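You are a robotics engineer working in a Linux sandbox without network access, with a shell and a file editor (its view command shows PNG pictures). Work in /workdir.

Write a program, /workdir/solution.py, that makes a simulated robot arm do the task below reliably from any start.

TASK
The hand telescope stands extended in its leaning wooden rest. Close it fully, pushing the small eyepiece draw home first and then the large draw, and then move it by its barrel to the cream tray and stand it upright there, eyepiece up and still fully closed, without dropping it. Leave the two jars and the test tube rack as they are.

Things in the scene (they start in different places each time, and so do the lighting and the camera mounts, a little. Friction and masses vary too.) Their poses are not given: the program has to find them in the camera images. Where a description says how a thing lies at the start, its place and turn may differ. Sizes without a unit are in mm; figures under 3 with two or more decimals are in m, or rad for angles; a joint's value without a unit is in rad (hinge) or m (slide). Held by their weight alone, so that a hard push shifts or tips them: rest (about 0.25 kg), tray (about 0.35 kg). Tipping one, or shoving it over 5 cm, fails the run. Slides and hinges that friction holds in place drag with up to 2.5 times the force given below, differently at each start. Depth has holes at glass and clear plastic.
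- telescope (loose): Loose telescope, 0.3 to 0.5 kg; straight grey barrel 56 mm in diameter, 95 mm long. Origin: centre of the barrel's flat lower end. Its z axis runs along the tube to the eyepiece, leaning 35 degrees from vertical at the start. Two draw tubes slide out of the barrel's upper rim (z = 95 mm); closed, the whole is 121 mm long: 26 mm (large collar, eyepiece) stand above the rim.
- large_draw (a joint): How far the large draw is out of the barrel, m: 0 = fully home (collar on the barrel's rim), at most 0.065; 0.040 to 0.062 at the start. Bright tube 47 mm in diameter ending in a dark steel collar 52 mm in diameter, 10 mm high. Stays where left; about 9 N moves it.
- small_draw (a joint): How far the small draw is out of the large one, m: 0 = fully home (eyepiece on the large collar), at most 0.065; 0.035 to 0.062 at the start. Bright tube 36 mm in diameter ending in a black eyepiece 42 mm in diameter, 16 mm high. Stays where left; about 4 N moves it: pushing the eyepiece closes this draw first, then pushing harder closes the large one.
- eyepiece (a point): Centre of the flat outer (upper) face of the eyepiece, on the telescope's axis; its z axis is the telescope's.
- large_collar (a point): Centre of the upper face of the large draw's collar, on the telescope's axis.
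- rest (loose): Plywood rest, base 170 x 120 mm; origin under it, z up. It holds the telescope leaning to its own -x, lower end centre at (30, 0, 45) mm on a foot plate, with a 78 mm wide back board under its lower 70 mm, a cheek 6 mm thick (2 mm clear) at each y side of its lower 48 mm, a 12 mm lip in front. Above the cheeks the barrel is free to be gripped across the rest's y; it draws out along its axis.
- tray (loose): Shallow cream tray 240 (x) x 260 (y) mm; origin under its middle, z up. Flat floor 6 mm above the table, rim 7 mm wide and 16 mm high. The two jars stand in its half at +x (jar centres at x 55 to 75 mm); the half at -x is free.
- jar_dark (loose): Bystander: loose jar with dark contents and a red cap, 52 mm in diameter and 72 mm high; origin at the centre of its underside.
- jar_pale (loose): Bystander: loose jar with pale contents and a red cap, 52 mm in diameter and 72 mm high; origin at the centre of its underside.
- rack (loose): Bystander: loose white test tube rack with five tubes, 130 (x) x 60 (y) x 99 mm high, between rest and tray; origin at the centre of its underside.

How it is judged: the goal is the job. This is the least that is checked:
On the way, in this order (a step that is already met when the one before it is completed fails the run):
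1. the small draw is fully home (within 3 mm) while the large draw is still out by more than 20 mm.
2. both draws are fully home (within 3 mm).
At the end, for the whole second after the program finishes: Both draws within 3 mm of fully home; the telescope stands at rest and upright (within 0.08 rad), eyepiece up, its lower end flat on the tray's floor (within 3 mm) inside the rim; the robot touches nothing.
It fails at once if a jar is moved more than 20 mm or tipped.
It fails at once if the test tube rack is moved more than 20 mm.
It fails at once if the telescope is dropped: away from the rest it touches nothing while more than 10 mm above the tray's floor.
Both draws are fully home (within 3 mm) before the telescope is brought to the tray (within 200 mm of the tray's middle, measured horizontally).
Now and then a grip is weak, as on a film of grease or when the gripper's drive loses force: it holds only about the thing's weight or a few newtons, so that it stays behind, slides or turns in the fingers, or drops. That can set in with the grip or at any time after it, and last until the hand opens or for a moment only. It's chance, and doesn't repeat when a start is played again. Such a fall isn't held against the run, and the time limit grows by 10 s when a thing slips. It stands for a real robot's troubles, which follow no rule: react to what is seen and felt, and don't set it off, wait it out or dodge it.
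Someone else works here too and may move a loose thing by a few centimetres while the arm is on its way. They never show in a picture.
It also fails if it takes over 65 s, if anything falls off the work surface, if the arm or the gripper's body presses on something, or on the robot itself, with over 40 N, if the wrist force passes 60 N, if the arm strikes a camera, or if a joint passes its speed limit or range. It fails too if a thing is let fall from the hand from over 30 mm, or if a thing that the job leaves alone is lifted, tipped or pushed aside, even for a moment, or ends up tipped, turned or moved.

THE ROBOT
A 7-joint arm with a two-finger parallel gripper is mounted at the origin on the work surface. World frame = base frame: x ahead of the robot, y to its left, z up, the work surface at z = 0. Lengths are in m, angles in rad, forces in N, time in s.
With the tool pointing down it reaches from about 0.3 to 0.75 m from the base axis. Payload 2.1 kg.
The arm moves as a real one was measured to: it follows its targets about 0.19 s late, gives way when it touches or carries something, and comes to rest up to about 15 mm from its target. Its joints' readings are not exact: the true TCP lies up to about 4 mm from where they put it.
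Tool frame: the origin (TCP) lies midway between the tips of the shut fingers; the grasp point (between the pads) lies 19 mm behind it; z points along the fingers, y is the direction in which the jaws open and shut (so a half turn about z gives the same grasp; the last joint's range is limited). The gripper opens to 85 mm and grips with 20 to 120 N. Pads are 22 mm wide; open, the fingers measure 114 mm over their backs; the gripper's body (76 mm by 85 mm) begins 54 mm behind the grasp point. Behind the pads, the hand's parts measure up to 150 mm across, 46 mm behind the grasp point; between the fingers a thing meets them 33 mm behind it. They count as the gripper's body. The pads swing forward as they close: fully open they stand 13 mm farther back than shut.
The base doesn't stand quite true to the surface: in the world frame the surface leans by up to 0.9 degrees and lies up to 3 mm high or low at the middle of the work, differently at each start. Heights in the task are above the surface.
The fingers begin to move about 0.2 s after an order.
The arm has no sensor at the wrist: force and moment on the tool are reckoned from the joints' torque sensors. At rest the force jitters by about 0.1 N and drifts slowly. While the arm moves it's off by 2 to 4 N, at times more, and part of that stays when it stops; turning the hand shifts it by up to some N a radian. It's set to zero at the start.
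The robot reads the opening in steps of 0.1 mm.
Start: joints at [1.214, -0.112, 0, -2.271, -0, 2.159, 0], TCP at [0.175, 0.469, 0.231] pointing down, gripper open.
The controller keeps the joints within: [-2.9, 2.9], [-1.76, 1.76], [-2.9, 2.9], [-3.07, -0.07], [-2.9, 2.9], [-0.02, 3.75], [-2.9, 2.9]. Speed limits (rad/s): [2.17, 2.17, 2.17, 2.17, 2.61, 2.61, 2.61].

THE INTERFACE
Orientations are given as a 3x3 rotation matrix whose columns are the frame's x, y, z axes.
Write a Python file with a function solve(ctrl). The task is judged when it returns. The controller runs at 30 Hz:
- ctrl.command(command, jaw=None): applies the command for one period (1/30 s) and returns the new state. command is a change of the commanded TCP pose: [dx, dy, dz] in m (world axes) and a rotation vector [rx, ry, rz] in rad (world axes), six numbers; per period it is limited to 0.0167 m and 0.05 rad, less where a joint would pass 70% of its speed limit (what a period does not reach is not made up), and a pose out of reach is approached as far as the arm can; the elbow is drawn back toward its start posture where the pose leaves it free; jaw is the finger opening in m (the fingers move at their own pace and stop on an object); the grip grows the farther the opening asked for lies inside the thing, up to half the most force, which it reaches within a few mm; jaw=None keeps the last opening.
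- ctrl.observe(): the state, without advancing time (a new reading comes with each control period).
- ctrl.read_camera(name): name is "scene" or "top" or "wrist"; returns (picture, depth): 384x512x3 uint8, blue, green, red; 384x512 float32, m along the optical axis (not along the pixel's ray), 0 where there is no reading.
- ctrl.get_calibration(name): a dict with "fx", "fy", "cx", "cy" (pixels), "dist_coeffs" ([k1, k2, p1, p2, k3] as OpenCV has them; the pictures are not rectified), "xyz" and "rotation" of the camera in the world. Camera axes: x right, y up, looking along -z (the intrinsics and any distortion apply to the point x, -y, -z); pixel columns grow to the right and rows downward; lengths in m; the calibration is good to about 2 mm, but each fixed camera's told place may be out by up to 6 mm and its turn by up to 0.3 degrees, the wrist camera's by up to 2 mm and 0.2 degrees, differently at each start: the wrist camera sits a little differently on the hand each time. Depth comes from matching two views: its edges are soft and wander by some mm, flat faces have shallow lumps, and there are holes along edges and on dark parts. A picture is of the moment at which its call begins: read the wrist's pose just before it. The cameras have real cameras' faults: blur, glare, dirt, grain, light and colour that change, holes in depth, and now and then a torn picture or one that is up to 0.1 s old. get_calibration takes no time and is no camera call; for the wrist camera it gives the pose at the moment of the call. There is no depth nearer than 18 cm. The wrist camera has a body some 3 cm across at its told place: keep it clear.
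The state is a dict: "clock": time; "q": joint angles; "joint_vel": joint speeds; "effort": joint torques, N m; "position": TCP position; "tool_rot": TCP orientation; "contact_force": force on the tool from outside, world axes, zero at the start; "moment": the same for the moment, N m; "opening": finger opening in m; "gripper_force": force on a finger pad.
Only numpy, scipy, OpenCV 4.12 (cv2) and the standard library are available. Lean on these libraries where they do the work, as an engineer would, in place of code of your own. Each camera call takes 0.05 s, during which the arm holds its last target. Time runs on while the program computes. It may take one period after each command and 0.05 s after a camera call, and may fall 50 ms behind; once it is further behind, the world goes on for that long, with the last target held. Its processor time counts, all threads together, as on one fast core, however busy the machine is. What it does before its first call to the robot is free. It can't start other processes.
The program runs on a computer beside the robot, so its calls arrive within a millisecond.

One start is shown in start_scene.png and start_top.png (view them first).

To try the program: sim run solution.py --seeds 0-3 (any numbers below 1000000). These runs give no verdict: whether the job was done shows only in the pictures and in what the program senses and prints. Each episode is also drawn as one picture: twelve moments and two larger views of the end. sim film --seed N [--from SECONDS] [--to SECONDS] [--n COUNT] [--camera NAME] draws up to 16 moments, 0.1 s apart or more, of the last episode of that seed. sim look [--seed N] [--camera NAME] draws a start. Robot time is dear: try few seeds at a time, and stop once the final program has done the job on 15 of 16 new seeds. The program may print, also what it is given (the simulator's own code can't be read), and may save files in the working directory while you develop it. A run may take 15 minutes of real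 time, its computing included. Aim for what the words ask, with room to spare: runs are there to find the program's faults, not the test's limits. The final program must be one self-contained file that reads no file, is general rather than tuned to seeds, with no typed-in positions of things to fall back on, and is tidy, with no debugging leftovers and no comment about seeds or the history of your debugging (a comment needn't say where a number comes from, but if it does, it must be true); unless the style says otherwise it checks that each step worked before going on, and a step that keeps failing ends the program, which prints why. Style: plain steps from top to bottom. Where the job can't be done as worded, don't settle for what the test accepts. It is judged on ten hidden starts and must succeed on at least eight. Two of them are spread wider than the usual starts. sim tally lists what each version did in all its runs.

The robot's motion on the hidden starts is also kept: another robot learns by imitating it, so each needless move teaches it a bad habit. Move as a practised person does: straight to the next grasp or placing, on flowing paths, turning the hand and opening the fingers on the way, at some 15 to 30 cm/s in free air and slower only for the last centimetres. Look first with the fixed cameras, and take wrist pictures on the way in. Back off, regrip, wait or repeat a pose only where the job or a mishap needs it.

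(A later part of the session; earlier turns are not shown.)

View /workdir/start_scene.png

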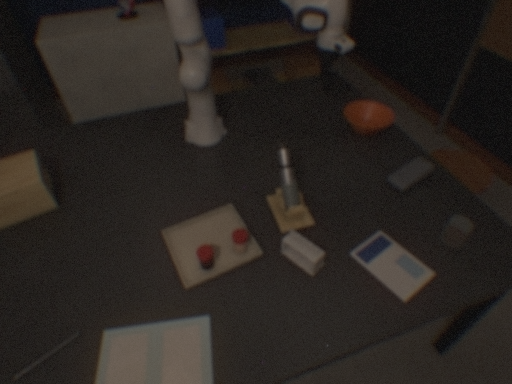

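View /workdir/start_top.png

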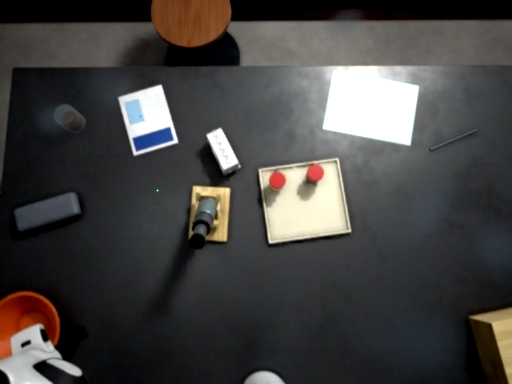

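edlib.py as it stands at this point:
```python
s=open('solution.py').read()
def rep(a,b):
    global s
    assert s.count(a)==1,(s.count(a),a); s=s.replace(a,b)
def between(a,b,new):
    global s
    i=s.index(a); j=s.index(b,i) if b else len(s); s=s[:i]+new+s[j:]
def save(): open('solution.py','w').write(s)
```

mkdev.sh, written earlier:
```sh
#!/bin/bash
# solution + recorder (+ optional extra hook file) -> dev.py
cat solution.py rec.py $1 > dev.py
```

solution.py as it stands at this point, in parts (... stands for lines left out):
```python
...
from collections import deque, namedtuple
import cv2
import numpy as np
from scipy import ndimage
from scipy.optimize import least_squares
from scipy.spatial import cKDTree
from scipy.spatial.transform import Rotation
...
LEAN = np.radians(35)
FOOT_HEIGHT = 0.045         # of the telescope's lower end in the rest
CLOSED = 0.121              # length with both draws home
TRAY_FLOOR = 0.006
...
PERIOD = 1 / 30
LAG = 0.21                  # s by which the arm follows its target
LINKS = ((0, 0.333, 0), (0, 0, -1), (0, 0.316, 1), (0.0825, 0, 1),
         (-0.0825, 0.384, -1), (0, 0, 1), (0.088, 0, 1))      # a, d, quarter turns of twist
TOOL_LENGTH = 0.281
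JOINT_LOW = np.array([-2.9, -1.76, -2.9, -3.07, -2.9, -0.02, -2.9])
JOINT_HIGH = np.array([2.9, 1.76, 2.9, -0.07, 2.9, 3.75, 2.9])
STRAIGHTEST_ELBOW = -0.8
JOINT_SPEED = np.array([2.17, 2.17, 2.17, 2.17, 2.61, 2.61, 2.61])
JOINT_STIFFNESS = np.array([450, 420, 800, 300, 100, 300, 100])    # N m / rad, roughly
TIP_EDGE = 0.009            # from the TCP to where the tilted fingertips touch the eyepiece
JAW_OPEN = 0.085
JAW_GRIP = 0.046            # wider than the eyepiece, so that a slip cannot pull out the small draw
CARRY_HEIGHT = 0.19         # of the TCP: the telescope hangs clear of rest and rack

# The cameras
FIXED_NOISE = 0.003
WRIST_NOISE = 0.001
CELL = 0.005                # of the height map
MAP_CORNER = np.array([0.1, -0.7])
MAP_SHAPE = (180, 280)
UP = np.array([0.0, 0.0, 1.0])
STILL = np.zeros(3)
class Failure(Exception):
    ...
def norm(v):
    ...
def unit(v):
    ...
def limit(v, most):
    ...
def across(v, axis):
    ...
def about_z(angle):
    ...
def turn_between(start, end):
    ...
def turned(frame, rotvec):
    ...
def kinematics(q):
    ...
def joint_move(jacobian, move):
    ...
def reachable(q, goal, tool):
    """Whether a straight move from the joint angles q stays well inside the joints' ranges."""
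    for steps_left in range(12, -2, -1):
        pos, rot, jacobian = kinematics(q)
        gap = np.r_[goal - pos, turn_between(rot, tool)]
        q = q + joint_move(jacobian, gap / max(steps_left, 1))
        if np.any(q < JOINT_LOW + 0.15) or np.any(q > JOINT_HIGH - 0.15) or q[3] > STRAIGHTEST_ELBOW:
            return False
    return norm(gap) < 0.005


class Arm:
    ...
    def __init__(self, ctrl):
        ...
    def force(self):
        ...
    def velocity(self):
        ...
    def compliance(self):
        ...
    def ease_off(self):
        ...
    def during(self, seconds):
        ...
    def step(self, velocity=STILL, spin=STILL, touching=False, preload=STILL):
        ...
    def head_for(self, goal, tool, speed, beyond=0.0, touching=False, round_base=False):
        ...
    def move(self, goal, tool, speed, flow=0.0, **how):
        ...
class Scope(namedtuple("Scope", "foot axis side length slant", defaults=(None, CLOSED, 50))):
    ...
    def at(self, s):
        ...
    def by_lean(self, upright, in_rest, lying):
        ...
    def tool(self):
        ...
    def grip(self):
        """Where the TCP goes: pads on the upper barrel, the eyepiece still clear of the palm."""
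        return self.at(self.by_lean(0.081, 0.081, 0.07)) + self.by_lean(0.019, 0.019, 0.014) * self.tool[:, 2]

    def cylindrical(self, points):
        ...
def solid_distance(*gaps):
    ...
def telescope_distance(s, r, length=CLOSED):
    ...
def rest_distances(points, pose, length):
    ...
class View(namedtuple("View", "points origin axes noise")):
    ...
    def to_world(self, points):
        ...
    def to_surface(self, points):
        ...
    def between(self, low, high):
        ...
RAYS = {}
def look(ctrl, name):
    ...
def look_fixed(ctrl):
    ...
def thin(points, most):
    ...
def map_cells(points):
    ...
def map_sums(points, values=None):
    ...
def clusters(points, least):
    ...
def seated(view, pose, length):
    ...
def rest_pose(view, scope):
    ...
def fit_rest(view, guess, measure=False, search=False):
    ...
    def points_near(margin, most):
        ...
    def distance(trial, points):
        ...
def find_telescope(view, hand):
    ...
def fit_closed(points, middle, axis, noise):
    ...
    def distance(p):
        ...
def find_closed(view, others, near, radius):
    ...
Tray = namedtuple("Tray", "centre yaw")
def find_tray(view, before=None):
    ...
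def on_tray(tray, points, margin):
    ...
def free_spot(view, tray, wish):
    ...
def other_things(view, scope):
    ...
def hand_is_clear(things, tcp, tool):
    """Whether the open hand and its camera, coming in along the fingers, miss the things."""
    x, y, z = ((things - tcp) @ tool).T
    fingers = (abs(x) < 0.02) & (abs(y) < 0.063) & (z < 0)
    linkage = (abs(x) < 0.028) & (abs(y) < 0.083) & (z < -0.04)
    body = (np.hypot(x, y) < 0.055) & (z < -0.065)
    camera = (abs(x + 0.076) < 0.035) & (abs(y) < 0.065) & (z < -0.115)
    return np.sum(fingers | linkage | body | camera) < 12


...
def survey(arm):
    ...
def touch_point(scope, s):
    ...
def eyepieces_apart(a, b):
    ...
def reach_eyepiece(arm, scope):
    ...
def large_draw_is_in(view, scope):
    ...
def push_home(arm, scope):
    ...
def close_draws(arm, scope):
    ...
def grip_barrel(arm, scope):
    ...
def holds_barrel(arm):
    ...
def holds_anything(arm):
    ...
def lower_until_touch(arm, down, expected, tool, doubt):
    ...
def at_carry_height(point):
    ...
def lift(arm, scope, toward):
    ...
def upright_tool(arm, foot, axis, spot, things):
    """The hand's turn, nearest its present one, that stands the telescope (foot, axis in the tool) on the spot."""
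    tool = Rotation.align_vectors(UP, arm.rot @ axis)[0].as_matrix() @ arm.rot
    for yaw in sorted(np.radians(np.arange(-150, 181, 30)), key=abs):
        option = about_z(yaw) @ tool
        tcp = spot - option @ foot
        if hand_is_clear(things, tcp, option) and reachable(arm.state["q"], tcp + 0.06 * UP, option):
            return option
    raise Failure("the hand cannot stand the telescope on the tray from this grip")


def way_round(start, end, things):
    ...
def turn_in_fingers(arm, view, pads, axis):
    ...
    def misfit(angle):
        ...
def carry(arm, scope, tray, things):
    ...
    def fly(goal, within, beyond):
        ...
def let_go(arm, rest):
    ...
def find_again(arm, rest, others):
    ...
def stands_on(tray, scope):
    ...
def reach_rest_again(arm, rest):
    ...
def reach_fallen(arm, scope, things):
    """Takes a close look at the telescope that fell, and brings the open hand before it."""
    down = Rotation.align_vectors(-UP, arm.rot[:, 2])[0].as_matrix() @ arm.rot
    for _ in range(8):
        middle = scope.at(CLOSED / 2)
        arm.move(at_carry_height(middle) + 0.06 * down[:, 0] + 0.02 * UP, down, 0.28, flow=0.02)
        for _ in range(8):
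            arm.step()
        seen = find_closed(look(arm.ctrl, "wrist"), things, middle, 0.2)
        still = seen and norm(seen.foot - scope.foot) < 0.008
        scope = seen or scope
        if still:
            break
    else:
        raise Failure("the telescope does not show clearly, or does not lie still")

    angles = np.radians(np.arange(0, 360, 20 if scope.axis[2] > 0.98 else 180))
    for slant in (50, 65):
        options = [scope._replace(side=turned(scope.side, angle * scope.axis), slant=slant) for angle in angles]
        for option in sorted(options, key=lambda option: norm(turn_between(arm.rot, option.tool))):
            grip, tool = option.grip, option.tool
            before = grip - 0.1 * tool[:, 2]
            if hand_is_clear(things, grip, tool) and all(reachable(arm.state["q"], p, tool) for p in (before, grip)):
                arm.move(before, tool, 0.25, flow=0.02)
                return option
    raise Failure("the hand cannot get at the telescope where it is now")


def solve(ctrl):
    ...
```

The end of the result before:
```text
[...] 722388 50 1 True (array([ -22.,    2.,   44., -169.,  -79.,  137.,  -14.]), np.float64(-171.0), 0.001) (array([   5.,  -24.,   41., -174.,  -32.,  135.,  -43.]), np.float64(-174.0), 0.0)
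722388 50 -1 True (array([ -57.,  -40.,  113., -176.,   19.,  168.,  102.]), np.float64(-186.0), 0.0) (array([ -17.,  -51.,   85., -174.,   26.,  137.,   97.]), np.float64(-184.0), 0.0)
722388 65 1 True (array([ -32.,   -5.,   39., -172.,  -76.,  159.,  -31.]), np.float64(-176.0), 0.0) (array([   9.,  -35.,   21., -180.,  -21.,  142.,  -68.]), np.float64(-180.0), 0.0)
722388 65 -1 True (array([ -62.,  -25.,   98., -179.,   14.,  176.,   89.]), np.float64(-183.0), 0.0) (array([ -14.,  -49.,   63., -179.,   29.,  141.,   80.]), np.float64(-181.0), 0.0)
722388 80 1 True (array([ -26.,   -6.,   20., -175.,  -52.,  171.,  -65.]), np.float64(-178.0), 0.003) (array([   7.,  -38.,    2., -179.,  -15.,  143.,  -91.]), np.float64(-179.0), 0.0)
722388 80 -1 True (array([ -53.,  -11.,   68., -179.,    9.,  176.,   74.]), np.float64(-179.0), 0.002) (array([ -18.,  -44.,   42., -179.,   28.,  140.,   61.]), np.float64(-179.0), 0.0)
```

```bash
cd /workdir; python3 - <<'E'
from edlib import *
rep("self.by_lean(0.081, 0.081, 0.07)","self.by_lean(0.081, 0.081, 0.076)")
rep("JOINT_LOW + 0.15) or np.any(q > JOINT_HIGH - 0.15)","JOINT_LOW + 0.1) or np.any(q > JOINT_HIGH - 0.1)")
rep("TIP_EDGE =","WRIST_CAMERA = np.array([-0.076, 0.024, -0.142])                   # in the tool frame\nTIP_EDGE =")
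rep('''    camera = (abs(x + 0.076) < 0.035) & (abs(y) < 0.065) & (z < -0.115)
    return np.sum(fingers | linkage | body | camera) < 12''','''    camera = (abs(x - WRIST_CAMERA[0]) < 0.035) & (abs(y) < 0.065) & (z < WRIST_CAMERA[2] + 0.03)
    wrist = (np.hypot(x, y) < 0.11) & (z < -0.165)
    return np.sum(fingers | linkage | body | camera | wrist) < 12''')
rep('''        if hand_is_clear(things, tcp, option) and reachable(arm.state["q"], tcp + 0.06 * UP, option):''',
'''        over_far_side = -option[:, 2] @ unit(across(spot, UP)) > 0.55
        if not over_far_side and hand_is_clear(things, tcp, option) and reachable(arm.state["q"], tcp + 0.06 * UP, option):''')
rep("for slant in (50, 65):","for slant in (50, 65, 80):")
rep('''            before = grip - 0.1 * tool[:, 2]
            if hand_is_clear(things, grip, tool) and all(reachable(arm.state["q"], p, tool) for p in (before, grip)):
                arm.move(before, tool, 0.25, flow=0.02)''','''            before = grip - 0.08 * tool[:, 2]
            camera_when_upright = (grip + tool @ WRIST_CAMERA - option.foot) @ option.axis
            if (camera_when_upright > 0.04 and hand_is_clear(things, grip, tool)
                    and all(reachable(arm.state["q"], goal, tool) for goal in (before, grip))):
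                arm.move(before, tool, 0.25, flow=0.02)''')
rep("norm(seen.foot - scope.foot) < 0.008","norm(seen.foot - scope.foot) < 0.005")
rep('''    for _ in range(8):
        middle =''','''    for _ in range(14):
        middle =''')
save()
E
cat > hook3.py <<'E'

_grip=grip_barrel; _carry=carry; _lift=lift; _T={}
class Off(Scope):
    @property
    def tool(s): return turned(Scope.tool.fget(s), np.radians(24)*s.side)
def grip_barrel(arm,scope):
    _T['s']=scope; o=Off(*scope); print('tool tilt',np.degrees(np.arccos(-o.tool[2,2]))); return _grip(arm,o)
def lift(arm,scope,t): return _lift(arm,_T['s'],t)
def carry(arm,scope,tray,things):
    a=turned(scope.axis,np.radians(24)*scope.side); return _carry(arm,scope._replace(axis=a,foot=scope.at(.081)-.081*a),tray,things)
E
echo "{'538392':(.5,.4,.0560),'611576':(.65,.3,.058),'801489':(.5,.3,.0561),'852740':(2.4,.3,.058)}" > plan.txt
./mkdev.sh hook_slip.py; sim run dev.py --seeds 13,15,12,16 | grep -v 'survey\|reach_eye\|push_home\|way_round\|close_draws\|carry ->\|find_closed'; ./mkdev.sh hook3.py; sim run dev.py --seeds 6 | tail -14
```

```text
seed 13: ran (21.42 s)
  peaks (forces smoothed over 0.04 s; joint_speed as a share of its limit): {'wrist_N': 21.16, 'joint_speed': 0.68}
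  printed:
    PLAN (0.5, 0.4, 0.056)
      7.48 grip_barrel -> True  tcp [ 577. -100.   93.] op 54.7 gf 64.4
      8.05 lift -> True  tcp [558. -91. 127.] op 54.7 gf 64.4
      9.02 find_again -> foot [486.7 -32.6  25.8] axis [-0.9   0.43  0.03] yaw 2.698 len 121.0 | (7300, 3)  tcp [506.  81. 195.] op 68.7 gf 0.0
    The telescope is not standing on the tray; gripping it again.
      12.65 reach_fallen -> foot [489.  -39.9  31.2] axis [-0.9   0.43  0.  ] yaw 2.701 len 121.0  tcp [399.   4. 106.] op 84.9 gf 0.0
      14.35 grip_barrel -> True  tcp [431. -12.  13.] op 54.7 gf 64.4
      15.25 lift -> True  tcp [440.  -1. 143.] op 54.7 gf 64.5
      17.22 turn_in_fingers -> 0.0  tcp [475. 193. 186.] op 54.7 gf 64.4
      18.92 lower_until_touch -> None  tcp [493. 272.  72.] op 54.7 gf 64.5
      20.02 find_again -> foot [493.1 263.1   7.3] axis [0. 0. 1.] yaw 3.142 len 121.0 | (7322, 3)  tcp [500. 275. 171.] op 85.0 gf 0.0
    The telescope stands closed on the tray.
    key 538392
seed 15: ran (26.25 s, 0.05 s of it while the program computed)
  peaks (forces smoothed over 0.04 s; joint_speed as a share of its limit): {'wrist_N': 17.91, 'joint_speed': 0.5}
  printed:
    PLAN (0.65, 0.3, 0.058)
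      6.73 grip_barrel -> True  tcp [616. 191.  94.] op 54.7 gf 64.9
      7.30 lift -> True  tcp [596. 201. 125.] op 54.7 gf 64.9
      8.37 find_again -> foot [406.1 146.   25.6] axis [0.99 0.12 0.03] yaw 0.124 len 121.0 | (7487, 3)  tcp [518.  22. 193.] op 73.3 gf 0.0
    The telescope is not standing on the tray; gripping it again.
      10.48 reach_fallen -> foot [515.9 144.1  27.7] axis [-0.99 -0.13 -0.01] yaw 0.129 len 121.0  tcp [462. 126. 134.] op 84.9 gf 0.0
      12.32 grip_barrel -> True  tcp [447. 135.   9.] op 54.4 gf 64.7
      13.25 lift -> True  tcp [450. 128. 143.] op 54.4 gf 64.7
      14.95 turn_in_fingers -> 0.0  tcp [474. -96. 182.] op 54.4 gf 64.9
      16.62 lower_until_touch -> None  tcp [ 477. -168.   72.] op 54.4 gf 65.1
      17.72 find_again -> foot [ 185.3 -661.5   17.1] axis [0. 0. 1.] yaw 3.142 len 121.0 | (7498, 3)  tcp [ 482. -174.  167.] op 85.0 gf 0.0
    The telescope is not standing on the tray; gripping it again.
    Stopped: the telescope does not show clearly, or does not lie still
    key 611576
seed 12: ran (20.57 s, 0.05 s of it while the program computed)
  peaks (forces smoothed over 0.04 s; joint_speed as a share of its limit): {'wrist_N': 18.19, 'joint_speed': 0.5}
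  printed:
    PLAN (0.5, 0.3, 0.0561)
      5.88 large_draw_is_in -> False  tcp [ 578. -205.  166.] op -0.0 gf 4.8
      8.22 grip_barrel -> True  tcp [ 640. -209.   96.] op 54.7 gf 64.4
      8.75 lift -> True  tcp [ 622. -214.  125.] op 54.7 gf 63.8
      9.75 find_again -> foot [ 546.9 -190.8   27. ] axis [-1.    0.02 -0.01] yaw 3.122 len 121.0 | (6750, 3)  tcp [508. -93. 197.] op 84.6 gf 0.0
    The telescope is not standing on the tray; gripping it again.
      11.83 reach_fallen -> foot [ 543.3 -197.5   31.7] axis [-1.    0.04 -0.01] yaw -0.044 len 121.0  tcp [ 496. -199.  136.] op 84.9 gf 0.0
      13.80 grip_barrel -> True  tcp [ 474. -196.   15.] op 54.4 gf 64.7
      14.70 lift -> True  tcp [ 478. -189.  141.] op 54.4 gf 64.8
      16.40 turn_in_fingers -> 0.0  tcp [460.  87. 185.] op 54.4 gf 64.9
      18.07 lower_until_touch -> None  tcp [452. 177.  80.] op 54.4 gf 64.9
      19.17 find_again -> foot [459.3 163.    5.1] axis [0. 0. 1.] yaw 3.142 len 121.0 | (7338, 3)  tcp [459. 176. 173.] op 85.0 gf 0.0
    The telescope stands closed on the tray.
    key 801489
seed 16: ran (22.68 s)
  peaks (forces smoothed over 0.04 s; joint_speed as a share of its limit): {'wrist_N': 17.89, 'joint_speed': 0.67}
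  printed:
    PLAN (2.4, 0.3, 0.058)
      7.72 grip_barrel -> True  tcp [ 571. -217.   97.] op 54.7 gf 64.2
      8.25 lift -> True  tcp [ 554. -218.  126.] op 54.7 gf 64.3
      9.65 turn_in_fingers -> 0.0  tcp [472.  65. 188.] op 54.7 gf 64.2
      10.68 lower_until_touch -> None  tcp [441. 249. 139.] op 46.4 gf 0.0
      11.62 find_again -> foot [439.9 274.2  32. ] axis [-0.09  1.    0.02] yaw 1.659 len 121.0 | (7622, 3)  tcp [444. 250. 185.] op 84.9 gf 0.0
    The telescope is not standing on the tray; gripping it again.
      14.32 reach_fallen -> foot [439.8 272.6  36.2] axis [-0.06  1.   -0.01] yaw -1.514 len 121.0  tcp [447. 371. 119.] op 84.9 gf 0.0
      16.42 grip_barrel -> True  tcp [434. 339.  26.] op 54.4 gf 66.6
      17.28 lift -> True  tcp [436. 341. 141.] op 54.4 gf 66.4
      18.62 turn_in_fingers -> 0.0  tcp [422. 322. 187.] op 54.4 gf 66.4
      20.18 lower_until_touch -> None  tcp [438. 328.  74.] op 54.4 gf 66.6
      21.28 find_again -> foot [447.6 325.6   5.4] axis [0. 0. 1.] yaw 3.142 len 121.0 | (7617, 3)  tcp [446. 332. 172.] op 85.0 gf 0.0
    The telescope stands closed on the tray.
    key 852740
seed 12 drawn, picture: /workdir/pics/film_59_12.png
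seed 13 drawn, picture: /workdir/pics/film_59_13.png
seed 15 drawn, picture: /workdir/pics/film_59_15.png
seed 16 drawn, picture: /workdir/pics/film_59_16.png
4 run
    tool tilt 44.08294842149016
      7.20 grip_barrel -> True  tcp [678. 139. 104.] op 54.6 gf 64.2
      7.70 lift -> True  tcp [665. 151. 117.] op 54.6 gf 64.3
      7.70 way_round -> [array([ 0.596, -0.047,  0.19 ])]  tcp [665. 151. 117.] op 54.6 gf 64.3
      9.57 turn_in_fingers -> -0.4886921905584123  tcp [607. -57. 190.] op 54.6 gf 64.2
    The telescope has turned -28 degrees in the fingers.
      12.40 lower_until_touch -> None  tcp [ 595. -241.   74.] op 54.6 gf 64.7
      12.40 carry -> [ 642.5 -272.5    6. ] -0.07  tcp [ 595. -241.   74.] op 54.6 gf 64.7
      13.50 find_closed -> foot [ 591.9 -237.2    4.9] axis [0. 0. 1.] yaw 3.142 len 121.0  tcp [ 598. -241.  174.] op 84.9 gf 0.0
      13.50 find_again -> foot [ 591.9 -237.2    4.9] axis [0. 0. 1.] yaw 3.142 len 121.0 | (7991, 3)  tcp [ 598. -241.  174.] op 84.9 gf 0.0
    The telescope stands closed on the tray.
    key 565787
seed 6 drawn, picture: /workdir/pics/film_60_6.png
1 run
```

View /workdir/pics/film_59_15.png

View /workdir/pics/film_59_13.png

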